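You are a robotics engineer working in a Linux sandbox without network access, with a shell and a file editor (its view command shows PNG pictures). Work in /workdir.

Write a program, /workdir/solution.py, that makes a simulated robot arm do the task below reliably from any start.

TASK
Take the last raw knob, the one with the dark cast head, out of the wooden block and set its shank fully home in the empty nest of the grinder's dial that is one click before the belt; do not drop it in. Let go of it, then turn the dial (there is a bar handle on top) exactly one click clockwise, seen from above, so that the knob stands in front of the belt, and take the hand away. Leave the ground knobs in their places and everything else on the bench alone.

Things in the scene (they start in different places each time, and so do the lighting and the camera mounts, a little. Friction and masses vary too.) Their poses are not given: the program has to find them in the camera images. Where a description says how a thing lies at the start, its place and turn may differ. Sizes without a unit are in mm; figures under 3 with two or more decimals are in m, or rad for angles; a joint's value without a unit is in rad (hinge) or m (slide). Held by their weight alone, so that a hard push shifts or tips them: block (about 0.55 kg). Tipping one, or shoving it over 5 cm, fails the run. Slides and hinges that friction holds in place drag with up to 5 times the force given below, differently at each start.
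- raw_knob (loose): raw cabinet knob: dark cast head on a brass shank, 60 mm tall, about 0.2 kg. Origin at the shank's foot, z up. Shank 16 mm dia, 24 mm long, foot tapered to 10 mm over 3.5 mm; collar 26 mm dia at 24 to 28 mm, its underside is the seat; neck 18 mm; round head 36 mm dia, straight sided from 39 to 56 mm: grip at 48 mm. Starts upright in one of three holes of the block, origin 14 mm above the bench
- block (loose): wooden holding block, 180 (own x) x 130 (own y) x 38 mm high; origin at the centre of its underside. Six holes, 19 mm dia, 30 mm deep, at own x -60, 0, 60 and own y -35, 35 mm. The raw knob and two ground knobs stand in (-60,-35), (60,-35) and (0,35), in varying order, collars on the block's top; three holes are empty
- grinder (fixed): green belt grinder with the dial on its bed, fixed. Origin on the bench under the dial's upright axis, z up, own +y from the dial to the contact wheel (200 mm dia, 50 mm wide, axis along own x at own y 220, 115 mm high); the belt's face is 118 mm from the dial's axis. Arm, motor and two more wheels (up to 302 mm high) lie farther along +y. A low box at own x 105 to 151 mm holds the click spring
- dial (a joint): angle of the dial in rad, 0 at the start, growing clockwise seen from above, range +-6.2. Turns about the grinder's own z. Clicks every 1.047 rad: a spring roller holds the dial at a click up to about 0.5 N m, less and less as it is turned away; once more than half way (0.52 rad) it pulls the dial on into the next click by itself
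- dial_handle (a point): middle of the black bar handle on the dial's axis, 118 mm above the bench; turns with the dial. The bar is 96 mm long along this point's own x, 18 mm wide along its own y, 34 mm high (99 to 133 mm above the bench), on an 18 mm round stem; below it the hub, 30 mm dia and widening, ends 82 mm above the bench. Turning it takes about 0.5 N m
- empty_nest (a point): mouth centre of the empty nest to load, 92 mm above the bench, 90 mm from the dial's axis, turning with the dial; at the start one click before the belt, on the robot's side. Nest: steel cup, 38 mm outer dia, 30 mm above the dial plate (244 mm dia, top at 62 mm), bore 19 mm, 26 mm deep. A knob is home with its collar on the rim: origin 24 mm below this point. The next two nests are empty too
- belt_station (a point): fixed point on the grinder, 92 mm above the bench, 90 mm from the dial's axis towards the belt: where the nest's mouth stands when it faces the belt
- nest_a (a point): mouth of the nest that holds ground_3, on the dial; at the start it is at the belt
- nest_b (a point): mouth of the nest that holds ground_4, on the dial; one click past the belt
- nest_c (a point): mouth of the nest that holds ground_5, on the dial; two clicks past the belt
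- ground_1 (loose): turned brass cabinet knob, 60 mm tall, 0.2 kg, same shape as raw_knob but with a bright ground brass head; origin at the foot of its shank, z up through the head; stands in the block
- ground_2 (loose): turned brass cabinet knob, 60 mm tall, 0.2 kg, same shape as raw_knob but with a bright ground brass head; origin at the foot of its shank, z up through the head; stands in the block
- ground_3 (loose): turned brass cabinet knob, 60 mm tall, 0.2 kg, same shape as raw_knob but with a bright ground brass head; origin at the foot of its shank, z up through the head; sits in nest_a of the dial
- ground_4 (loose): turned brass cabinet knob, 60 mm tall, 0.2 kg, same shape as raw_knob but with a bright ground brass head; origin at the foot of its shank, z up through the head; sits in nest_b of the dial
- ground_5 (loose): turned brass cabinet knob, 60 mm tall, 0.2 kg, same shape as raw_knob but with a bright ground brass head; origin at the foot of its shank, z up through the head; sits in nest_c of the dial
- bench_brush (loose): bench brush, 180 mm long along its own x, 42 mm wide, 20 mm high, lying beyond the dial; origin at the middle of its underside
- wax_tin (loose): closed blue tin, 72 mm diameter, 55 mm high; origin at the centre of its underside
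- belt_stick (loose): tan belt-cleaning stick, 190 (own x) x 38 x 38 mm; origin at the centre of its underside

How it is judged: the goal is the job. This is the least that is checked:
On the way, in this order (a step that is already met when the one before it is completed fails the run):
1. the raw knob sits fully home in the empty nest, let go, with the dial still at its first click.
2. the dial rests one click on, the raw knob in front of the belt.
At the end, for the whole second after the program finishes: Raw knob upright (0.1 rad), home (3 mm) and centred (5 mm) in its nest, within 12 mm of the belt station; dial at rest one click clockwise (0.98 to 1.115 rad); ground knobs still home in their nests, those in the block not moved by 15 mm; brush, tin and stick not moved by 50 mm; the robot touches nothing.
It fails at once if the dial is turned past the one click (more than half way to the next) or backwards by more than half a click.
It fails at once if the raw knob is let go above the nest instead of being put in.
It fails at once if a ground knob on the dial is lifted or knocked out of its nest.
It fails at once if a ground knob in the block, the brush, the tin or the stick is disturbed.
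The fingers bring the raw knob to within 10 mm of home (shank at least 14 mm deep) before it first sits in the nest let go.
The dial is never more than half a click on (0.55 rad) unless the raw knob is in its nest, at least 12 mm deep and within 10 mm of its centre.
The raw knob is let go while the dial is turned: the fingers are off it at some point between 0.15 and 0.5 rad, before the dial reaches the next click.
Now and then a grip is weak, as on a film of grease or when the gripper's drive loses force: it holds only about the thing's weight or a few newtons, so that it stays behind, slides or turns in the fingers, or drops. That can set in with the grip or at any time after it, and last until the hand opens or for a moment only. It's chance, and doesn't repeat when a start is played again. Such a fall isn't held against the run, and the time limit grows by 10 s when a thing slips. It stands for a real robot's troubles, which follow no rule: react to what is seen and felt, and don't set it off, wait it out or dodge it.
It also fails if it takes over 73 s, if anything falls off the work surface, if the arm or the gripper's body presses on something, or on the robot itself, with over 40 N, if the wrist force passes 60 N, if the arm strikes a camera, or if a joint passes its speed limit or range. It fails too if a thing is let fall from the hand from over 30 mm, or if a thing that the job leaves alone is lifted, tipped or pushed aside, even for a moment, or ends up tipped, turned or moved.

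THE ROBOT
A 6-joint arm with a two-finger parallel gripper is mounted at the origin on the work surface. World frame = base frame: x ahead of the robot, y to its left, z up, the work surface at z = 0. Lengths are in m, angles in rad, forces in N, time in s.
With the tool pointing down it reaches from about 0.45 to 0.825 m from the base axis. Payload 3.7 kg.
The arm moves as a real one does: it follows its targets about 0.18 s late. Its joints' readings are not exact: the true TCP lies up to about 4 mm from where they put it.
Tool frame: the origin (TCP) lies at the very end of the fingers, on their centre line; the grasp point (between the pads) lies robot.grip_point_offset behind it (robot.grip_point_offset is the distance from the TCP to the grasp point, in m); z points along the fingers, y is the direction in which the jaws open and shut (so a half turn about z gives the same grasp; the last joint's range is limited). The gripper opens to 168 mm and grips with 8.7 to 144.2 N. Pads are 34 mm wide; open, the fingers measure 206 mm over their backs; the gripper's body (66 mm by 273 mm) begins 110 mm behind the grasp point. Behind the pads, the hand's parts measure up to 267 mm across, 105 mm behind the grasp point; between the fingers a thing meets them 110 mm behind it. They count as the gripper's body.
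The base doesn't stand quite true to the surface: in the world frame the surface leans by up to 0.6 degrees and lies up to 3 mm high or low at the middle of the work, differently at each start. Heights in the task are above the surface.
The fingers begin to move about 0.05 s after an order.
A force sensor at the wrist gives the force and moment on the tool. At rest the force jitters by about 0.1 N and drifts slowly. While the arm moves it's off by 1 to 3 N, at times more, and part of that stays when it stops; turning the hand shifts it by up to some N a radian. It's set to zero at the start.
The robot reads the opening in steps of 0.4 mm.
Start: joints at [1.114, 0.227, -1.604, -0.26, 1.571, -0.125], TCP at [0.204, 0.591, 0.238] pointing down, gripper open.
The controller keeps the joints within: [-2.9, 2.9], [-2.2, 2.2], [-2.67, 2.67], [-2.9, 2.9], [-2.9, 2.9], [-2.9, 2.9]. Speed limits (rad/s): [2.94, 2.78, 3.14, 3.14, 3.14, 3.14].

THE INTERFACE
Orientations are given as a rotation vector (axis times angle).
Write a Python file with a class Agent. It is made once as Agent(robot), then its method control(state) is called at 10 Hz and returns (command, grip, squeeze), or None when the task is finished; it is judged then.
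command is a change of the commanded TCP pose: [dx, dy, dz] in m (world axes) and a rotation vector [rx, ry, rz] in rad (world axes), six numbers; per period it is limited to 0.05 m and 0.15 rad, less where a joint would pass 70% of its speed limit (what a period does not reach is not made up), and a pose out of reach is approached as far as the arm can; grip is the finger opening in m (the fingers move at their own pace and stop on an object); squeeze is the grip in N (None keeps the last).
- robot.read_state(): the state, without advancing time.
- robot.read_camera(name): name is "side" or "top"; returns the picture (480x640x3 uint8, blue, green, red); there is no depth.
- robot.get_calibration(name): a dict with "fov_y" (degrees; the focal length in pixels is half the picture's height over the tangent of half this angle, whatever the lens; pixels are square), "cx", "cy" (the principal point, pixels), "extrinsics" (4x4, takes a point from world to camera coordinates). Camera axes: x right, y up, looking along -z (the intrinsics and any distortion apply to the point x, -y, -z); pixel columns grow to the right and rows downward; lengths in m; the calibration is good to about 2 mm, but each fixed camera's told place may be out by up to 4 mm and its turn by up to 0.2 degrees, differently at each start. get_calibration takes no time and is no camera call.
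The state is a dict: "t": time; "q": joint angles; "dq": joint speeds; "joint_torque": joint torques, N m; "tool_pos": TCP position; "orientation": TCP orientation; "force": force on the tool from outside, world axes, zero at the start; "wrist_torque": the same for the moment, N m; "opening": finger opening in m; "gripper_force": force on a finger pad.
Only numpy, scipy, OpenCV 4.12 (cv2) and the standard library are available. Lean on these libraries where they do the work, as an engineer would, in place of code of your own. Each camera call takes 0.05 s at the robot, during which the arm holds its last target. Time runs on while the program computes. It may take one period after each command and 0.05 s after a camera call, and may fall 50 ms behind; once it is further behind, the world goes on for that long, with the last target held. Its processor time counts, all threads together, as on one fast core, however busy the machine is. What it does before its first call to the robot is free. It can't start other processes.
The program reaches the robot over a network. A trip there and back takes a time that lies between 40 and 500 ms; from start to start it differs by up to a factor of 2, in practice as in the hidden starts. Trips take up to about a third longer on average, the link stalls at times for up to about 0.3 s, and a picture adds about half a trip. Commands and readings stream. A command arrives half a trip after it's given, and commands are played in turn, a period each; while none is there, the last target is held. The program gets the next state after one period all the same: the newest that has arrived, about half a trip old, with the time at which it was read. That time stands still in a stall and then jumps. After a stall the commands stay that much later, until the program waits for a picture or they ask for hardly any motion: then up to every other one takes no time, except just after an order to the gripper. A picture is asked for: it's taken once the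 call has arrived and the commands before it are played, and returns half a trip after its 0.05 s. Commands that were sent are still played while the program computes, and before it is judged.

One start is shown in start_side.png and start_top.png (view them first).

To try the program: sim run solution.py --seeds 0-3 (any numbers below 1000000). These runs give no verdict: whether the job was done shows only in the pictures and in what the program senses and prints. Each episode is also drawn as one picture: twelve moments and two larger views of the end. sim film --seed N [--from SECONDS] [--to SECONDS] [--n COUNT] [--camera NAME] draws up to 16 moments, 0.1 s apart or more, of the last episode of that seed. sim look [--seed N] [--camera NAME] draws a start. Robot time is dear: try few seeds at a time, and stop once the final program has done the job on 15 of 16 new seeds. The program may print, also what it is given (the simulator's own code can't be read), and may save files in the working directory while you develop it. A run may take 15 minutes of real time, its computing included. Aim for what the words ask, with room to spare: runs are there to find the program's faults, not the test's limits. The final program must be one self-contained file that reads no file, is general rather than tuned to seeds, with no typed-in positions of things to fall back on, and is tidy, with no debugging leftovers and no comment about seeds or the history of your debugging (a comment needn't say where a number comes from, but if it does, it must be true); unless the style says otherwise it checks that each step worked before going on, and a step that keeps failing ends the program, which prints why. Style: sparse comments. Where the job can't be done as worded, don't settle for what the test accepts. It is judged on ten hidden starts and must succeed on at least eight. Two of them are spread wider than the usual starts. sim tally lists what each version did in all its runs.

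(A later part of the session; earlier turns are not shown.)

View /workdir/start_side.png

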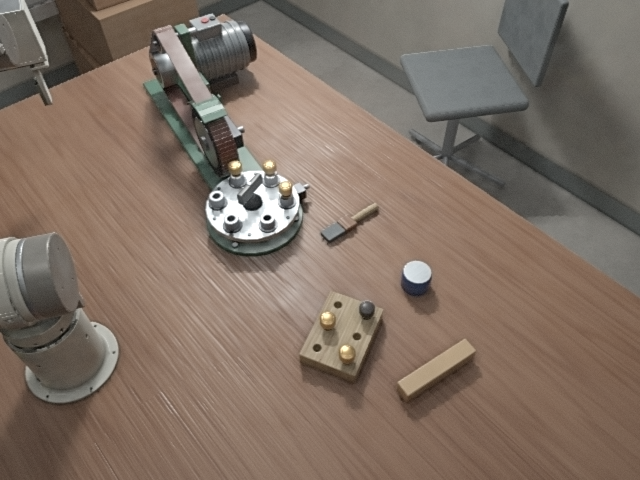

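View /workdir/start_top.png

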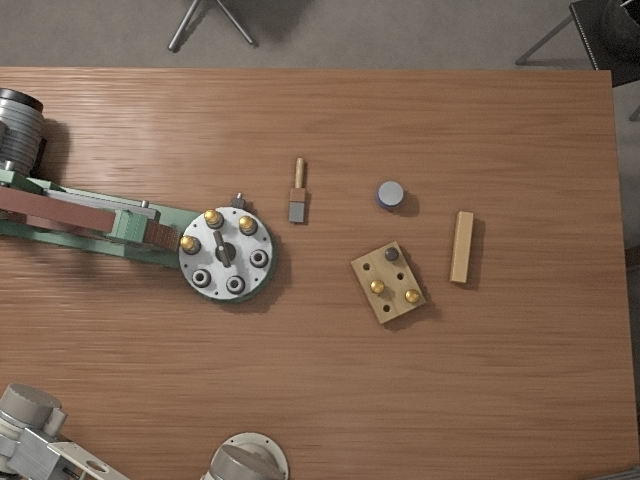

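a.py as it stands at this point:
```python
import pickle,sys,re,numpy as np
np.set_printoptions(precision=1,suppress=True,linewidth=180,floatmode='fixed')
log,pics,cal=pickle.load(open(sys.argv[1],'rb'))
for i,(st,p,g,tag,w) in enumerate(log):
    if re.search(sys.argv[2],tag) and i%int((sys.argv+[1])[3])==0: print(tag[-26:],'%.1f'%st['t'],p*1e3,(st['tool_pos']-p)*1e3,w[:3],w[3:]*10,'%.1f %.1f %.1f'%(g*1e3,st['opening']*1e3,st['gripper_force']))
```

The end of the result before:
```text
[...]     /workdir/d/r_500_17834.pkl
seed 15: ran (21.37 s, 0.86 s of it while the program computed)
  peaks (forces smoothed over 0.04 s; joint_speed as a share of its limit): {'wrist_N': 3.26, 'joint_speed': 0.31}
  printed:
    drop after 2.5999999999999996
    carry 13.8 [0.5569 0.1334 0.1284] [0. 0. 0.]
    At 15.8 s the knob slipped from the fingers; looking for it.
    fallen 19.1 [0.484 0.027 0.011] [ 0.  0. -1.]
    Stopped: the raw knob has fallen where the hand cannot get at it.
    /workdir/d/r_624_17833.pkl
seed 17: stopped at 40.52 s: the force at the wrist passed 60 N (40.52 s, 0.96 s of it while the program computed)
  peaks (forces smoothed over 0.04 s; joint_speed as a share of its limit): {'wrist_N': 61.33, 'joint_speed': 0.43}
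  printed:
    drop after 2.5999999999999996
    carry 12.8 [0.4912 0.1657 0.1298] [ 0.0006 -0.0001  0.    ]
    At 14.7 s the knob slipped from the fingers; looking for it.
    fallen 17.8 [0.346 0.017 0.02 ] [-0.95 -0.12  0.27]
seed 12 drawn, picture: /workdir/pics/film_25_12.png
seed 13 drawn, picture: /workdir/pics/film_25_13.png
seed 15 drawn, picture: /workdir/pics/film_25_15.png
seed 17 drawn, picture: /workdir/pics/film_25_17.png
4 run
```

```bash
cd /workdir; python3 a.py d/r_488_17828.pkl 'pick_fallen|carry' 2 | sed -n '1,400p' | cut -c1-150; python3 - <<'E'
import pickle,numpy as np
np.set_printoptions(precision=2,suppress=True)
log=pickle.load(open('/workdir/d/r_488_17828.pkl','rb'))[0]
for l in log[-100::5]: print(round(l[0]['t'],1),l[0]['q'])
E
```

```bash
cd /workdir; sim film --seed 17 --from 19 --to 40.5 --n 16; sim film --seed 12 --from 24 --to 55 --n 16
```

```text
olding/carry/carry/go/move 13.5 [ 507.1 -367.8  156.7] [  1.9  -1.9 -10.0] [-0.6 -1.0 -1.9] [ 0.2 -0.3  0.1] 0.0 35.2 25.0
olding/carry/carry/go/move 13.7 [ 495.9 -353.3  156.7] [ 12.8 -16.1  -2.0] [-0.1 -0.9 -1.9] [-0.2 -0.4  0.0] 0.0 35.2 25.0
olding/carry/carry/go/move 13.9 [ 476.0 -325.1  156.7] [ 29.1 -40.7  -1.1] [-0.1 -0.5  0.7] [-0.9 -0.4  0.0] 0.0 36.7 0.0
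olding/carry/carry/go/move 14.1 [ 451.5 -284.8  156.7] [ 41.5 -65.0  -0.7] [ 1.5 -0.2  0.4] [-1.1 -0.8 -0.1] 0.0 38.9 0.0
olding/carry/carry/go/move 14.3 [ 426.9 -234.5  156.7] [ 46.3 -86.4  -0.2] [-0.1 -1.5 -0.0] [-0.9 -0.3 -0.1] 0.0 37.4 0.0
_fallen/reach_over/go/move 19.7 [422.6 353.7 378.4] [-2.0  0.7  1.5] [ 0.1 -0.4 -0.1] [-0.2  0.1  0.1] 56.0 64.0 0.0
_fallen/reach_over/go/move 20.8 [437.5 347.6 365.4] [-17.0   6.9  14.6] [-0.0 -0.1  0.0] [-0.2  0.1 -0.1] 56.0 61.3 0.0
_fallen/reach_over/go/move 20.9 [463.4 331.3 350.1] [-38.4  22.4  27.5] [-0.8  0.5  1.2] [0.5 1.1 0.3] 56.0 56.1 0.0
_fallen/reach_over/go/move 21.1 [493.0 294.4 355.3] [-51.3  51.1   7.2] [-2.3  1.3  0.3] [0.8 0.7 0.3] 56.0 56.1 0.0
_fallen/reach_over/go/move 21.4 [523.5 230.5 367.7] [-56.7  95.0 -17.4] [-0.7  1.9 -0.0] [ 1.2  0.6 -0.1] 56.0 56.1 0.0
_fallen/reach_over/go/move 21.6 [546.0 154.8 370.0] [-48.6 130.1 -14.2] [-0.9  0.6 -1.4] [ 1.7 -0.3  0.0] 56.0 56.1 0.0
_fallen/reach_over/go/move 21.8 [563.8  66.4 370.0] [-36.5 154.1  -5.1] [-0.6 -0.6 -0.4] [ 0.5 -0.8  0.2] 56.0 56.1 0.0
_fallen/reach_over/go/move 21.9 [572.3 -30.2 369.0] [-21.8 173.3   0.1] [2.3 2.5 4.0] [ 0.7 -0.5  0.1] 56.0 56.1 0.0
_fallen/reach_over/go/move 22.1 [ 577.6 -150.0  357.5] [-11.3 204.1  11.6] [0.1 1.2 0.5] [ 0.5 -0.7  0.0] 56.0 56.1 0.0
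_fallen/reach_over/go/move 22.4 [ 581.7 -275.1  334.8] [ -7.4 232.3  32.0] [-0.4 -1.0  2.3] [-0.3 -0.4  0.3] 56.0 56.1 0.0
_fallen/reach_over/go/move 22.6 [ 584.4 -379.1  304.1] [ -5.8 237.1  53.0] [ 0.5 -0.1 -0.5] [-0.5 -0.0  0.1] 56.0 56.1 0.0
_fallen/reach_over/go/move 22.8 [ 585.9 -442.3  269.0] [ -4.4 202.2  69.3] [ 0.5 -0.5 -1.2] [-0.7 -0.0  0.0] 56.0 56.1 0.0
_fallen/reach_over/go/move 22.9 [ 586.2 -457.9  232.7] [ -3.5 126.8  74.9] [ 2.1 -0.7  0.4] [-3.1 -0.2  0.1] 56.0 56.1 0.0
_fallen/reach_over/go/move 23.1 [ 586.2 -457.9  177.6] [-4.2 70.1 92.4] [-0.6 -2.0 -0.5] [-3.8  0.0  0.1] 56.0 56.1 0.0
_fallen/reach_over/go/move 23.4 [ 586.2 -457.9  119.0] [ -2.9  54.2 113.7] [ 1.2 -0.4  2.8] [-1.2 -0.1  0.2] 56.0 56.1 0.0
_fallen/reach_over/go/move 23.6 [ 586.2 -457.9   75.5] [ -2.0  52.9 104.0] [ 1.8  1.1 -0.4] [-0.4 -0.2  0.2] 56.0 56.1 0.0
_fallen/reach_over/go/move 23.8 [ 586.2 -457.9   53.3] [-2.8 53.6 67.3] [ 0.8 -0.1 -1.4] [-0.5  0.2  0.2] 56.0 56.1 0.0
/reach_over/go/settle/wait 23.9 [ 586.2 -457.9   50.5] [-3.6 54.3 30.7] [ 0.5  0.3 -1.1] [-0.3  0.0  0.1] 56.0 56.1 0.0
/reach_over/go/settle/wait 24.1 [ 586.2 -457.9   50.5] [-3.8 54.5 11.5] [-0.1  1.0 -1.0] [-0.4  0.2  0.3] 56.0 56.1 0.0
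/reach_over/go/settle/wait 24.4 [ 586.2 -457.9   50.5] [-2.3 54.0 10.6] [0.7 0.1 0.8] [-0.4 -0.0  0.0] 56.0 56.1 0.0
/reach_over/go/settle/wait 24.6 [ 586.2 -457.9   50.5] [-1.8 54.9 10.1] [0.6 0.3 0.2] [-0.3  0.1  0.1] 56.0 56.1 0.0
/reach_over/go/settle/wait 24.8 [ 586.2 -457.9   50.5] [-2.0 55.3  9.3] [0.7 0.7 0.7] [-0.4  0.1  0.2] 56.0 56.1 0.0
_fallen/reach_over/go/move 25.0 [ 584.2 -404.2   59.4] [-0.1  1.7  0.3] [0.8 0.6 0.3] [-0.5  0.2  0.2] 56.0 56.1 0.0
_fallen/reach_over/go/move 25.1 [ 584.7 -416.4   57.4] [-0.5 13.9  2.2] [0.6 0.4 0.3] [-0.4  0.1  0.2] 56.0 56.1 0.0
_fallen/reach_over/go/move 25.4 [ 585.3 -435.1   54.3] [-0.5 30.1  4.6] [ 0.9  0.6 -0.2] [ 0.6 -0.0  0.2] 56.0 56.1 0.0
_fallen/reach_over/go/move 25.6 [ 585.9 -451.5   51.6] [-0.8 33.0  5.4] [0.2 1.1 1.4] [-0.3  0.0  0.3] 56.0 56.1 0.0
_fallen/reach_over/go/move 25.8 [ 586.2 -457.9   50.5] [-1.0 21.2  2.9] [ 0.3 -0.1 -1.0] [-0.9 -0.0  0.1] 56.0 56.1 0.0
/reach_over/go/settle/wait 25.9 [ 586.2 -457.9   50.5] [-0.6  6.5  0.3] [ 0.4  0.2 -0.1] [-1.4 -0.1  0.3] 56.0 56.1 0.0
/reach_over/go/settle/wait 26.1 [ 586.2 -457.9   50.5] [-0.2  1.0 -0.3] [ 1.2 -0.1  0.3] [-0.6  0.1  0.0] 56.0 56.1 0.0
fallen/pick_fallen/go/move 26.4 [ 586.2 -457.9   48.2] [0.3 0.4 2.7] [ 0.7 -0.1  0.2] [-0.3  0.1 -0.1] 56.0 56.1 0.0
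fallen/pick_fallen/go/move 26.6 [ 586.2 -457.9   33.5] [ 0.1  0.3 17.1] [ 0.7 -0.1  0.3] [-0.2  0.1  0.1] 56.0 56.1 0.0
fallen/pick_fallen/go/move 26.8 [ 586.2 -457.9   18.8] [ 0.9 -0.6 28.5] [0.8 0.3 1.0] [-0.6 -0.2  0.2] 56.0 56.1 0.0
pick_fallen/go/settle/wait 26.9 [ 586.2 -457.9   16.5] [ 0.1  0.0 15.0] [1.1 0.2 0.5] [-0.4  0.2  0.1] 56.0 56.1 0.0
pick_fallen/go/settle/wait 27.1 [ 586.2 -457.9   16.5] [-0.6  0.7  1.4] [ 0.8  0.5 -0.5] [-0.5  0.1  0.1] 56.0 56.1 0.0
pick_fallen/go/settle/wait 27.4 [ 586.2 -457.9   16.5] [0.1 0.0 0.4] [ 1.0  0.7 -0.4] [-0.5  0.3  0.2] 56.0 56.1 0.0
ick_fallen/press/tare/wait 27.6 [ 586.2 -457.9   16.5] [ 0.2 -0.1  0.5] [ 0.7  0.5 -0.1] [-0.4  0.3  0.2] 56.0 56.1 0.0
len/pick_fallen/press/wait 27.8 [ 586.2 -457.9   15.5] [ 0.1 -0.1  1.3] [-0.2 -0.0  0.2] [ 0.0 -0.1 -0.1] 56.0 56.1 0.0
len/pick_fallen/press/wait 27.9 [ 586.2 -457.9   14.5] [ 0.1 -0.0  1.9] [-0.2  0.1  0.1] [ 0.0 -0.2 -0.0] 56.0 56.1 0.0
len/pick_fallen/press/wait 28.1 [ 586.2 -457.9   13.6] [-0.0  0.1  1.7] [0.1 0.0 0.2] [ 0.1 -0.2 -0.1] 56.0 56.1 0.0
len/pick_fallen/press/wait 28.4 [ 586.2 -457.9   12.6] [-0.0  0.1  1.7] [-0.0 -0.3  0.5] [ 0.2 -0.1 -0.2] 56.0 56.1 0.0
len/pick_fallen/press/wait 28.6 [ 586.2 -457.9   11.7] [-0.0  0.0  1.7] [-0.1 -0.2  0.6] [-0.0 -0.2 -0.1] 56.0 56.1 0.0
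len/pick_fallen/press/wait 28.8 [ 586.2 -457.9   10.8] [-0.0  0.0  1.6] [ 0.3 -0.1  0.6] [ 0.2 -0.0 -0.2] 56.0 56.1 0.0
len/pick_fallen/press/wait 28.9 [ 586.2 -457.9    9.8] [-0.0  0.0  1.7] [ 0.1 -0.0  0.3] [ 0.1 -0.2 -0.1] 56.0 56.1 0.0
len/pick_fallen/clamp/wait 29.1 [ 586.2 -457.9   10.6] [-0.0  0.0  0.0] [ 0.1 -0.0  0.6] [ 0.1 -0.2 -0.1] 0.0 56.1 0.0
len/pick_fallen/clamp/wait 29.4 [ 586.2 -457.9   10.6] [-0.1  0.1 -0.6] [0.1 0.0 0.5] [ 0.0 -0.3  0.0] 0.0 53.5 0.0
len/pick_fallen/clamp/wait 29.5 [ 586.2 -457.9   10.6] [-0.2  0.0 -0.6] [-0.1  0.1  0.9] [ 0.3 -1.1 -0.1] 0.0 35.5 9.0
len/pick_fallen/clamp/wait 29.8 [ 586.2 -457.9   10.6] [-0.2  0.0 -0.6] [ 0.0 -0.0  0.1] [ 0.5 -1.1  0.1] 0.0 35.2 25.0
n/pick_fallen/holding/move 29.9 [ 586.2 -457.9   19.6] [-0.2  0.0 -9.5] [-0.1 -0.2 -1.4] [-0.2 -0.5  0.1] 0.0 35.2 25.0
n/pick_fallen/holding/move 30.1 [ 586.2 -457.9   44.0] [ -0.5   0.3 -33.2] [-0.2  0.1 -2.9] [ 0.1 -0.1  0.1] 0.0 35.2 25.0
n/pick_fallen/holding/move 30.4 [ 586.2 -457.9   75.9] [ -1.0   0.8 -56.5] [-0.1 -0.9 -3.6] [ 0.3  0.1 -0.1] 0.0 35.2 25.0
n/pick_fallen/holding/move 30.6 [ 586.2 -457.9  105.3] [ -0.3   0.2 -62.7] [-0.8 -0.9 -4.1] [ 0.1 -0.0 -0.2] 0.0 35.2 25.0
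n/pick_fallen/holding/move 30.8 [ 586.2 -457.9  122.7] [  0.4  -0.4 -48.1] [-0.4 -0.2 -2.2] [ 0.3 -0.1 -0.2] 0.0 35.2 25.0
n/pick_fallen/holding/move 30.9 [ 585.4 -458.0  125.0] [  1.4  -0.6 -21.9] [-0.1 -0.3 -2.5] [-0.0  0.2  0.1] 0.0 35.2 25.0
n/pick_fallen/holding/move 31.2 [ 579.5 -458.4  125.0] [ 7.1 -0.0 -3.5] [ 0.5  0.1 -1.2] [ 0.4  0.1 -0.3] 0.0 35.2 25.0
n/pick_fallen/holding/move 31.3 [ 568.2 -459.1  125.0] [17.5  1.3 -0.9] [ 0.6 -0.5 -1.1] [ 0.1 -0.6 -0.2] 0.0 35.2 25.0
n/pick_fallen/holding/move 31.6 [ 552.5 -460.2  125.0] [27.1  2.5 -1.1] [-0.6 -0.1 -2.0] [ 0.3 -0.6 -0.2] 0.0 35.2 25.0
n/pick_fallen/holding/move 31.8 [ 533.8 -461.4  125.0] [35.1  3.0 -1.0] [ 1.3 -0.5 -2.0] [ 0.5 -0.7 -0.1] 0.0 35.2 25.0
n/pick_fallen/holding/move 31.9 [ 513.8 -462.8  125.0] [40.7  3.3 -0.8] [-0.1 -1.4 -3.2] [ 0.7 -1.0 -0.1] 0.0 35.2 25.0
n/pick_fallen/holding/move 32.1 [ 494.2 -464.1  125.0] [41.3  3.2 -0.7] [ 0.9 -0.5 -1.7] [ 0.8 -1.1 -0.2] 0.0 35.2 25.0
n/pick_fallen/holding/move 32.4 [ 476.8 -465.2  125.0] [38.1  3.0 -0.5] [-1.0 -1.2 -2.8] [ 1.5 -1.4 -0.1] 0.0 35.2 25.0
n/pick_fallen/holding/move 32.5 [ 463.1 -466.1  125.0] [33.2  2.6 -0.4] [-0.9 -0.1 -2.5] [ 1.8 -1.6 -0.2] 0.0 35.2 25.0
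n/pick_fallen/holding/move 32.8 [ 454.4 -466.7  125.0] [24.4  2.0 -0.3] [-1.8  1.0 -3.5] [ 2.0 -1.6  0.1] 0.0 35.2 25.0
n/pick_fallen/holding/move 33.0 [ 451.4 -466.9  125.0] [17.4  1.4 -0.0] [-0.7 -0.1 -1.6] [ 2.0 -2.9 -0.1] 0.0 35.2 25.0
ick_fallen/holding/go/move 33.1 [ 451.4 -466.9  116.9] [7.7 1.0 7.5] [-0.3 -0.2 -1.9] [ 2.5 -2.1 -0.1] 0.0 35.2 25.0
ick_fallen/holding/go/move 33.4 [ 451.4 -466.9   95.3] [ 1.8  0.4 29.5] [-1.1 -0.0 -2.2] [ 2.5 -2.1 -0.2] 0.0 35.2 25.0
ick_fallen/holding/go/move 33.5 [ 451.4 -466.9   66.9] [ 0.8 -0.4 56.1] [-0.8 -0.8 -1.2] [ 2.5 -2.5 -0.2] 0.0 35.2 25.0
ick_fallen/holding/go/move 33.8 [ 451.4 -466.9   40.9] [ 0.5 -0.2 66.5] [ 0.4 -0.5 -0.7] [ 2.5 -2.4 -0.3] 0.0 35.2 25.0
ick_fallen/holding/go/move 34.0 [ 451.4 -466.9   25.4] [ 0.1  0.2 55.9] [-1.0 -1.2 -2.1] [ 2.6 -2.8  0.0] 0.0 35.2 25.0
len/holding/go/settle/wait 34.1 [ 451.4 -466.9   23.3] [-0.3  0.6 30.0] [-0.1  0.3 -1.8] [ 2.6 -2.9  0.1] 0.0 35.2 25.0
len/holding/go/settle/wait 34.4 [ 451.4 -466.9   23.3] [-0.6  0.9  8.3] [-0.6  0.2 -2.9] [ 2.6 -2.6 -0.3] 0.0 35.2 25.0
len/holding/go/settle/wait 34.5 [ 451.4 -466.9   23.3] [-0.2  0.3  0.8] [-0.5 -0.3 -2.9] [ 2.4 -2.6 -0.4] 0.0 35.2 25.0
en/holding/press/tare/wait 34.8 [ 451.4 -466.9   23.3] [ 0.4 -0.4  1.2] [-0.2 -0.7 -1.6] [ 2.6 -2.6 -0.2] 0.0 35.2 25.0
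_fallen/holding/press/wait 35.0 [ 451.4 -466.9   22.8] [ 0.1 -0.1  0.9] [ 0.0 -0.1  0.2] [ 0.1  0.0 -0.0] 0.0 35.2 25.0
_fallen/holding/press/wait 35.1 [ 451.4 -466.9   21.8] [0.0 0.0 1.5] [-0.0  0.2 -0.3] [-0.1 -0.1  0.2] 0.0 35.2 25.0
_fallen/holding/press/wait 35.4 [ 451.4 -466.9   20.8] [ 0.1 -0.0  2.0] [-0.3 -0.4 -0.3] [-0.4 -0.4  0.2] 0.0 35.2 25.0
_fallen/holding/press/wait 35.5 [ 451.4 -466.9   19.9] [-0.1  0.1  1.8] [0.2 0.9 0.3] [-0.1 -0.1 -0.1] 0.0 35.2 25.0
_fallen/holding/press/wait 35.8 [ 451.4 -466.9   18.9] [-0.0  0.1  1.9] [-0.2  0.0  0.3] [-0.2 -0.2 -0.1] 0.0 35.2 25.0
_fallen/holding/press/wait 36.0 [ 451.4 -466.9   17.9] [-0.0  0.1  1.9] [-0.2  0.2 -0.3] [-0.2 -0.2  0.0] 0.0 35.2 25.0
_fallen/holding/press/wait 36.1 [ 451.4 -466.9   16.9] [-0.0  0.1  1.9] [-0.0  0.4  0.0] [-0.3 -0.2  0.0] 0.0 35.2 25.0
_fallen/holding/press/wait 36.3 [ 451.4 -466.9   15.9] [-0.0  0.1  2.0] [-0.0  0.6 -0.5] [-0.4 -0.2  0.0] 0.0 35.2 25.0
_fallen/holding/press/wait 36.5 [ 451.4 -466.9   14.9] [-0.0  0.1  1.9] [ 0.0  0.5 -0.1] [-0.2 -0.1  0.0] 0.0 35.2 25.0
_fallen/holding/press/wait 36.8 [ 451.4 -466.9   13.9] [-0.0  0.1  1.9] [ 0.4  0.2 -0.1] [-0.1 -0.1  0.0] 0.0 35.2 25.0
_fallen/holding/press/wait 37.0 [ 451.4 -466.9   12.9] [-0.0  0.1  1.9] [ 0.1  0.3 -0.1] [-0.3  0.0 -0.1] 0.0 35.2 25.0
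_fallen/holding/press/wait 37.2 [ 451.4 -466.9   11.9] [-0.0  0.1  1.9] [ 0.3  0.3 -0.0] [-0.2 -0.1  0.1] 0.0 35.2 25.0
_fallen/holding/press/wait 37.4 [ 451.4 -466.9   11.1] [ 0.0 -0.1  1.9] [-0.3 -0.0  2.1] [0.4 1.2 0.1] 0.0 35.2 25.0
_fallen/holding/press/wait 37.5 [ 451.4 -466.9   10.7] [ 0.1 -0.3  1.6] [-1.2  0.4  5.1] [0.4 2.9 0.1] 0.0 35.2 25.0
_fallen/holding/press/wait 37.8 [ 451.4 -466.9   10.5] [ 0.1 -0.5  1.1] [-1.5 -0.9  7.5] [-1.8  3.3  0.1] 0.0 35.2 25.0
_fallen/holding/press/wait 38.0 [ 451.3 -466.9   10.4] [ 0.1 -0.4  0.6] [-0.9 -1.4  7.3] [-3.8  1.4  0.0] 0.0 35.2 25.0
_fallen/holding/press/wait 38.1 [ 451.3 -466.9   10.3] [-0.0 -0.3  0.4] [-0.0 -1.0  6.4] [-3.9 -1.3 -0.2] 0.0 35.2 25.0
/pick_fallen/holding/press 38.4 [ 451.3 -467.0   10.0] [-0.1 -0.1  0.5] [-0.7 -1.4  6.7] [-4.0 -0.1  0.1] 0.0 35.2 25.0
llen/pick_fallen/open/wait 38.5 [ 451.3 -467.0   10.0] [-0.1 -0.0  0.3] [-1.1 -1.4  7.0] [-3.9  1.1 -0.1] 46.0 35.2 25.0
fallen/pick_fallen/go/move 38.8 [ 451.5 -466.8   11.2] [-0.5  0.6 -2.0] [-0.6  0.3  2.1] [-0.3  0.2  0.2] 46.0 44.1 0.0
fallen/pick_fallen/go/move 39.0 [ 452.2 -466.2   14.8] [-1.2  0.0 -5.8] [-0.6  0.0  2.7] [-0.5  0.2  0.3] 46.0 46.0 0.0
pick_fallen/go/settle/wait 39.1 [ 452.2 -466.2   14.8] [ 0.3  1.2 -5.0] [0.6 0.9 1.7] [-0.3 -0.0 -0.0] 46.0 46.0 0.0
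pick_fallen/go/settle/wait 39.4 [ 452.2 -466.2   14.8] [-0.9 -1.5 -0.2] [-0.9 -0.9  2.9] [-3.1  2.5 -0.1] 46.0 46.0 0.0
pick_fallen/go/settle/wait 39.5 [ 452.2 -466.2   14.8] [-0.2 -0.1 -0.3] [0.0 0.4 1.9] [-2.4  1.9  0.1] 46.0 46.0 0.0
ick_fallen/press/tare/wait 39.8 [ 452.2 -466.2   14.8] [ 0.0  0.3 -0.4] [-0.2  0.4  2.0] [-2.5  2.1 -0.0] 46.0 46.0 0.0
len/pick_fallen/press/wait 40.0 [ 452.2 -466.2   12.2] [0.1 0.3 2.4] [-0.1 -0.0  0.0] [ 0.0  0.1 -0.1] 46.0 46.0 0.0
len/pick_fallen/press/wait 40.1 [ 452.2 -466.2    9.6] [0.1 0.3 5.0] [-0.1 -0.2  0.1] [ 0.1 -0.0 -0.0] 46.0 46.0 0.0
len/pick_fallen/press/wait 40.4 [ 452.2 -466.2    7.1] [0.3 0.1 5.7] [-0.0 -0.2 -0.6] [ 0.1 -0.2  0.0] 46.0 46.0 0.0
len/pick_fallen/press/wait 40.5 [ 452.2 -466.2    6.2] [-0.1  0.2  3.3] [-0.0 -0.4  0.1] [0.4 0.1 0.0] 46.0 46.0 0.0
len/pick_fallen/press/wait 40.8 [ 452.2 -466.2    5.3] [-0.0  0.1  1.8] [-0.2  0.2 -0.2] [-0.1  0.1 -0.0] 46.0 46.0 0.0
len/pick_fallen/press/wait 41.0 [ 452.2 -466.2    4.3] [-0.1  0.1  1.6] [-0.2  0.5 -0.0] [-0.2 -0.1 -0.1] 46.0 46.0 0.0
len/pick_fallen/press/wait 41.1 [ 452.2 -466.2    3.3] [ 0.0 -0.0  2.1] [-0.4  0.3  0.1] [-0.0 -0.1 -0.0] 46.0 46.0 0.0
len/pick_fallen/press/wait 41.4 [ 452.2 -466.2    2.3] [0.0 0.0 1.9] [0.0 0.1 0.6] [ 0.1  0.2 -0.2] 46.0 46.0 0.0
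len/pick_fallen/press/wait 41.5 [ 452.2 -466.2    1.4] [-0.0  0.1  1.8] [-0.3  0.1 -0.2] [-0.1 -0.1  0.0] 46.0 46.0 0.0
len/pick_fallen/press/wait 41.8 [ 452.2 -466.2    0.4] [-0.0  0.1  1.9] [-0.2 -0.2  0.5] [ 0.0 -0.1  0.0] 46.0 46.0 0.0
len/pick_fallen/press/wait 42.0 [ 452.2 -466.2   -0.6] [-0.0  0.0  1.9] [-0.0 -0.1  0.3] [ 0.1 -0.0  0.0] 46.0 46.0 0.0
len/pick_fallen/press/wait 42.1 [ 452.2 -466.2   -1.6] [-0.0  0.0  1.9] [-0.7  0.1 -0.1] [ 0.0 -0.5  0.1] 46.0 46.0 0.0
k_fallen/pick_fallen/press 42.4 [ 451.8 -465.8   -0.5] [ 0.5 -0.5  0.5] [-15.9  17.6  26.2] [43.7 35.1  1.0] 46.0 45.6 12.9
ck_fallen/pick_fallen/move 42.5 [ 452.0 -466.0    5.5] [ 0.3 -0.3 -5.5] [-23.6  26.5  42.0] [69.5 55.7  1.2] 46.0 45.6 20.9
ck_fallen/pick_fallen/move 42.8 [ 452.2 -466.2   11.5] [  0.0  -0.0 -11.4] [-1.8  0.5  4.4] [1.7 1.2 0.2] 46.0 46.0 2.1
fallen/pick_fallen/go/move 43.0 [ 452.4 -465.9   11.6] [-1.1  0.7 -7.8] [-0.2 -0.2 -0.5] [ 0.0 -0.1  0.1] 46.0 46.0 0.0
fallen/pick_fallen/go/move 43.1 [ 453.2 -465.1   11.9] [-0.8 -0.7 -1.0] [ 0.4 -0.6  0.7] [-0.0 -0.1  0.1] 46.0 46.0 0.0
fallen/pick_fallen/go/move 43.4 [ 454.3 -464.0   12.3] [-1.4 -0.6 -1.6] [ 0.5 -0.4 -0.1] [-0.2  0.6 -0.0] 46.0 46.0 0.0
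fallen/pick_fallen/go/move 43.5 [ 455.5 -462.9   12.7] [-2.2 -1.2 -1.9] [-0.5 -0.2 -0.8] [-2.4  2.2  0.1] 46.0 46.0 0.0
fallen/pick_fallen/go/move 43.8 [ 456.5 -461.9   13.1] [-2.3 -2.0 -0.7] [-0.3  0.8  0.3] [-5.3  5.2 -0.4] 46.0 46.0 0.0
fallen/pick_fallen/go/move 44.0 [ 457.1 -461.4   13.3] [-2.4 -1.8 -0.7] [ 0.5 -0.8 -0.8] [-8.3  8.4 -0.4] 46.0 46.0 0.0
pick_fallen/go/settle/wait 44.2 [ 457.1 -461.3   13.3] [-1.9 -1.4 -0.5] [ 0.3  0.3 -0.2] [-10.6  10.6  -0.4] 46.0 46.0 0.0
pick_fallen/go/settle/wait 44.4 [ 457.1 -461.3   13.3] [-1.5 -1.2 -0.4] [-0.6 -0.9 -0.7] [-11.8  12.1  -0.3] 46.0 46.0 0.0
pick_fallen/go/settle/wait 44.6 [ 457.1 -461.3   13.3] [0.0 0.0 0.1] [ 0.1 -0.1  0.3] [-11.7  12.1  -0.4] 46.0 46.0 0.0
len/pick_fallen/clamp/wait 44.8 [ 457.1 -461.3   13.3] [0.4 0.3 0.3] [ 0.2  0.2 -0.1] [-11.6  12.0  -0.6] 0.0 46.0 0.0
len/pick_fallen/clamp/wait 45.0 [ 457.1 -461.3   13.3] [0.2 0.2 0.0] [-2.4  2.5  2.0] [-2.9 16.4  7.1] 0.0 35.5 12.1
len/pick_fallen/clamp/wait 45.2 [ 457.1 -461.3   13.3] [ 0.1  0.1 -0.0] [0.4 0.7 0.2] [-9.8 10.9  0.2] 0.0 35.2 25.0
n/pick_fallen/holding/move 45.4 [ 457.1 -461.3   21.7] [ 0.1  0.1 -8.4] [0.3 0.9 0.3] [-9.4 10.8  0.1] 0.0 35.2 25.0
n/pick_fallen/holding/move 45.5 [ 457.1 -461.3   45.0] [  0.0   0.3 -31.6] [ 0.7 -0.4 -0.4] [-13.1  10.7  -1.7] 0.0 35.2 25.0
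n/pick_fallen/holding/move 45.8 [ 457.1 -461.3   77.8] [ -0.6   1.3 -56.9] [-0.2 -0.5 -4.1] [-15.1  15.6  -0.2] 0.0 35.2 25.0
n/pick_fallen/holding/move 46.0 [ 457.1 -461.3  112.6] [ -0.0  -0.1 -67.3] [-0.1 -0.1 -3.6] [-14.8  14.9  -0.6] 0.0 35.2 25.0
n/pick_fallen/holding/move 46.1 [ 457.1 -461.3  141.5] [  0.2  -0.5 -63.9] [ 0.5 -1.0 -2.3] [-14.1  15.0  -0.2] 0.0 35.2 25.0
n/pick_fallen/holding/move 46.3 [ 457.1 -461.3  157.8] [  0.3  -0.9 -47.0] [ 0.1 -0.6 -1.6] [-14.2  14.6  -0.4] 0.0 35.2 25.0
olding/carry/carry/go/move 46.5 [ 456.5 -459.8  159.9] [  1.0  -2.5 -18.8] [ 0.1  0.5 -0.9] [-12.7  13.1  -0.5] 0.0 35.2 22.6
olding/carry/carry/go/move 46.8 [ 451.8 -448.0  159.8] [  5.5 -14.0  -3.2] [-0.1  0.3 -1.9] [-14.0  13.8  -0.4] 0.0 35.2 25.0
olding/carry/carry/go/move 47.0 [ 443.1 -424.8  159.6] [ 13.2 -34.6  -0.5] [ 0.1 -1.3 -1.7] [-15.1  13.7  -1.2] 0.0 35.2 25.0
olding/carry/carry/go/move 47.1 [ 431.6 -391.2  159.4] [ 21.0 -60.5  -0.9] [-0.0 -0.9 -2.7] [-15.4  14.7  -0.8] 0.0 35.2 25.0
olding/carry/carry/go/move 47.4 [ 419.0 -348.5  159.1] [ 25.3 -80.5   1.3] [ 0.7  0.9 -1.5] [-14.1  13.9  -0.2] 0.0 35.2 25.0
olding/carry/carry/go/move 47.5 [ 406.9 -298.3  158.8] [  29.2 -107.5   -0.4] [ 0.9 -2.0 -2.5] [-16.0  14.5  -0.8] 0.0 35.2 25.0
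olding/carry/carry/go/move 47.7 [ 396.4 -242.5  158.5] [  28.7 -127.5    0.7] [ 0.5  0.0 -2.8] [-15.7  13.5  -0.6] 0.0 35.2 25.0
olding/carry/carry/go/move 48.0 [ 388.3 -183.1  158.2] [  24.1 -138.5    1.1] [-1.3  0.3 -2.8] [-16.0  13.2  -0.5] 0.0 35.2 25.0
olding/carry/carry/go/move 48.1 [ 382.8 -122.1  158.0] [  18.5 -146.4    1.4] [ 0.4  0.3 -0.5] [-16.2  12.7  -0.1] 0.0 35.2 25.0
olding/carry/carry/go/move 48.4 [379.7 -61.7 157.8] [  12.8 -149.4    1.7] [-0.3  0.6 -2.4] [-16.5  11.7  -0.4] 0.0 35.2 25.0
olding/carry/carry/go/move 48.5 [378.2  -3.7 157.7] [   7.5 -147.3    1.4] [ 1.6  0.5 -1.4] [-16.9  11.1  -0.1] 0.0 35.2 25.0
olding/carry/carry/go/move 48.8 [377.8  49.9 157.6] [   4.1 -140.4    1.3] [ 1.1  0.0 -1.0] [-17.4   9.9  -0.1] 0.0 35.2 25.0
olding/carry/carry/go/move 48.9 [377.8  97.5 157.6] [   2.1 -138.4    0.9] [-0.9  1.5 -2.7] [-17.9   9.6   0.1] 0.0 35.2 25.0
olding/carry/carry/go/move 49.1 [387.0 137.0 157.6] [  -7.9 -113.0    0.7] [ 1.9  1.6 -1.5] [-17.8   8.8  -0.1] 0.0 35.2 25.0
olding/carry/carry/go/move 49.4 [401.2 167.5 157.6] [-21.7 -94.6   2.7] [ 0.1  1.3 -2.7] [-18.5   9.1   0.9] 0.0 35.2 25.0
olding/carry/carry/go/move 49.5 [412.0 188.4 157.6] [-24.1 -76.6  10.2] [ 0.2  0.9 -1.9] [-18.4   7.3   0.2] 0.0 35.2 25.0
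olding/carry/carry/go/move 49.8 [417.2 199.0 157.6] [-17.4 -53.1  10.6] [ 0.4  1.7 -1.5] [-19.0   6.1  -0.2] 0.0 35.2 25.0
carry/carry/go/settle/wait 50.0 [417.8 200.3 157.6] [ -7.4 -28.5   8.9] [ 0.6 -0.5 -1.4] [-19.1   5.7  -0.2] 0.0 35.2 25.0
carry/carry/go/settle/wait 50.2 [417.8 200.3 157.6] [  0.2 -12.6   8.5] [ 0.3  0.3 -1.8] [-19.3   5.4  -0.3] 0.0 35.2 25.0
carry/carry/go/settle/wait 50.4 [417.8 200.3 157.6] [ 3.5 -7.6  9.5] [ 1.6 -0.0 -1.9] [-19.8   5.6  -0.0] 0.0 35.2 25.0
carry/carry/go/settle/wait 50.5 [417.8 200.3 157.6] [ 4.9 -7.3 10.7] [ 1.0 -0.2 -1.9] [-19.9   5.7  -0.3] 0.0 35.2 25.0
carry/carry/go/settle/wait 50.8 [417.8 200.3 157.6] [ 4.8 -7.0 10.4] [ 0.6 -0.4 -2.1] [-20.0   5.7  -0.2] 0.0 35.2 25.0
olding/carry/carry/go/move 51.0 [421.9 194.5 166.4] [ 0.7 -1.0  1.5] [ 0.5 -0.2 -1.9] [-20.1   5.6  -0.3] 0.0 35.2 25.0
olding/carry/carry/go/move 51.2 [418.5 199.3 159.1] [ 4.2 -5.7  8.9] [ 0.5 -0.4 -2.5] [-20.4   6.1  -0.0] 0.0 35.2 25.0
carry/carry/go/settle/wait 51.4 [417.8 200.3 157.6] [ 4.9 -5.0  9.4] [ 0.6 -0.7 -0.6] [-19.7   5.7  -0.2] 0.0 35.2 25.0
carry/carry/go/settle/wait 51.5 [417.8 200.3 157.6] [ 2.7 -1.2  2.7] [ 0.4  0.3 -2.2] [-20.0   6.1   0.1] 0.0 35.2 25.0
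carry/carry/go/settle/wait 51.8 [417.8 200.3 157.6] [ 3.3 -0.5  2.0] [ 0.6 -0.1 -1.5] [-19.8   5.8  -0.1] 0.0 35.2 25.0
carry/carry/go/settle/wait 52.0 [417.8 200.3 157.6] [ 3.6 -0.7  2.3] [ 0.8 -0.3 -1.8] [-19.8   6.0  -0.0] 0.0 35.2 25.0
carry/carry/go/settle/wait 52.1 [417.8 200.3 157.6] [ 3.6 -0.7  2.3] [ 0.9 -0.5 -2.0] [-19.8   6.1  -0.1] 0.0 35.2 25.0
olding/carry/carry/go/move 52.4 [420.5 199.8 159.3] [ 0.9 -0.2  0.6] [ 0.9 -0.3 -1.9] [-19.9   6.0  -0.2] 0.0 35.2 25.0
olding/carry/carry/go/move 52.5 [417.8 200.3 157.6] [ 3.5 -0.6  2.2] [ 0.9 -0.3 -1.8] [-19.8   5.9  -0.0] 0.0 35.2 25.0
carry/carry/go/settle/wait 52.8 [417.8 200.3 157.6] [ 3.5 -0.6  2.2] [ 1.0 -0.3 -1.9] [-19.9   5.9  -0.1] 0.0 35.2 25.0
carry/carry/go/settle/wait 53.0 [417.8 200.3 157.6] [ 3.5 -0.6  2.2] [ 0.9 -0.4 -2.0] [-20.0   6.0  -0.1] 0.0 35.2 25.0
carry/carry/go/settle/wait 53.1 [417.8 200.3 157.6] [ 3.5 -0.6  2.2] [ 0.8 -0.3 -1.8] [-19.8   6.0   0.0] 0.0 35.2 25.0
carry/carry/go/settle/wait 53.4 [417.8 200.3 157.6] [ 3.5 -0.6  2.2] [ 0.9 -0.2 -1.9] [-19.8   6.1   0.0] 0.0 35.2 25.0
carry/carry/go/settle/wait 53.5 [417.8 200.3 157.6] [ 3.5 -0.6  2.2] [ 0.8 -0.3 -2.0] [-19.8   6.0  -0.0] 0.0 35.2 25.0
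olding/carry/carry/go/move 53.8 [418.7 200.1 158.1] [ 2.6 -0.5  1.7] [ 0.9 -0.3 -1.7] [-19.9   6.1  -0.1] 0.0 35.2 25.0
44.0 [-1.14  0.69 -1.7  -0.64  2.04 -1.95]
44.6 [-1.19  0.72 -1.65 -0.52  2.16 -2.04]
45.1 [-1.19  0.72 -1.65 -0.52  2.16 -2.05]
45.5 [-1.19  0.72 -1.65 -0.52  2.16 -2.05]
46.0 [-1.19  0.63 -1.63 -0.41  2.16 -2.05]
46.5 [-1.19  0.5  -1.55 -0.2   2.16 -2.05]
47.1 [-1.19  0.45 -1.55 -0.15  2.16 -2.02]
47.5 [-1.18  0.33 -1.72 -0.18  2.15 -1.83]
48.1 [-1.14  0.05 -2.04 -0.2   2.13 -1.35]
48.5 [-1.   -0.3  -2.34 -0.18  2.13 -0.66]
49.0 [-0.74 -0.61 -2.58 -0.19  2.17  0.22]
49.5 [-0.43 -0.65 -2.67 -0.39  2.2   1.06]
50.0 [-0.22 -0.36 -2.66 -0.76  2.22  1.59]
50.5 [-0.19 -0.3  -2.64 -0.83  2.22  1.69]
51.0 [-0.18 -0.3  -2.64 -0.84  2.22  1.69]
51.5 [-0.17 -0.26 -2.67 -0.92  2.22  1.72]
52.0 [-0.16 -0.25 -2.67 -0.94  2.21  1.72]
52.5 [-0.16 -0.25 -2.67 -0.94  2.21  1.73]
53.1 [-0.16 -0.25 -2.67 -0.94  2.21  1.73]
53.5 [-0.16 -0.25 -2.67 -0.94  2.21  1.73]
```

```text
picture: /workdir/pics/part_0_17.png
picture: /workdir/pics/part_1_12.png
```

View /workdir/pics/part_1_12.png

View /workdir/pics/part_0_17.png

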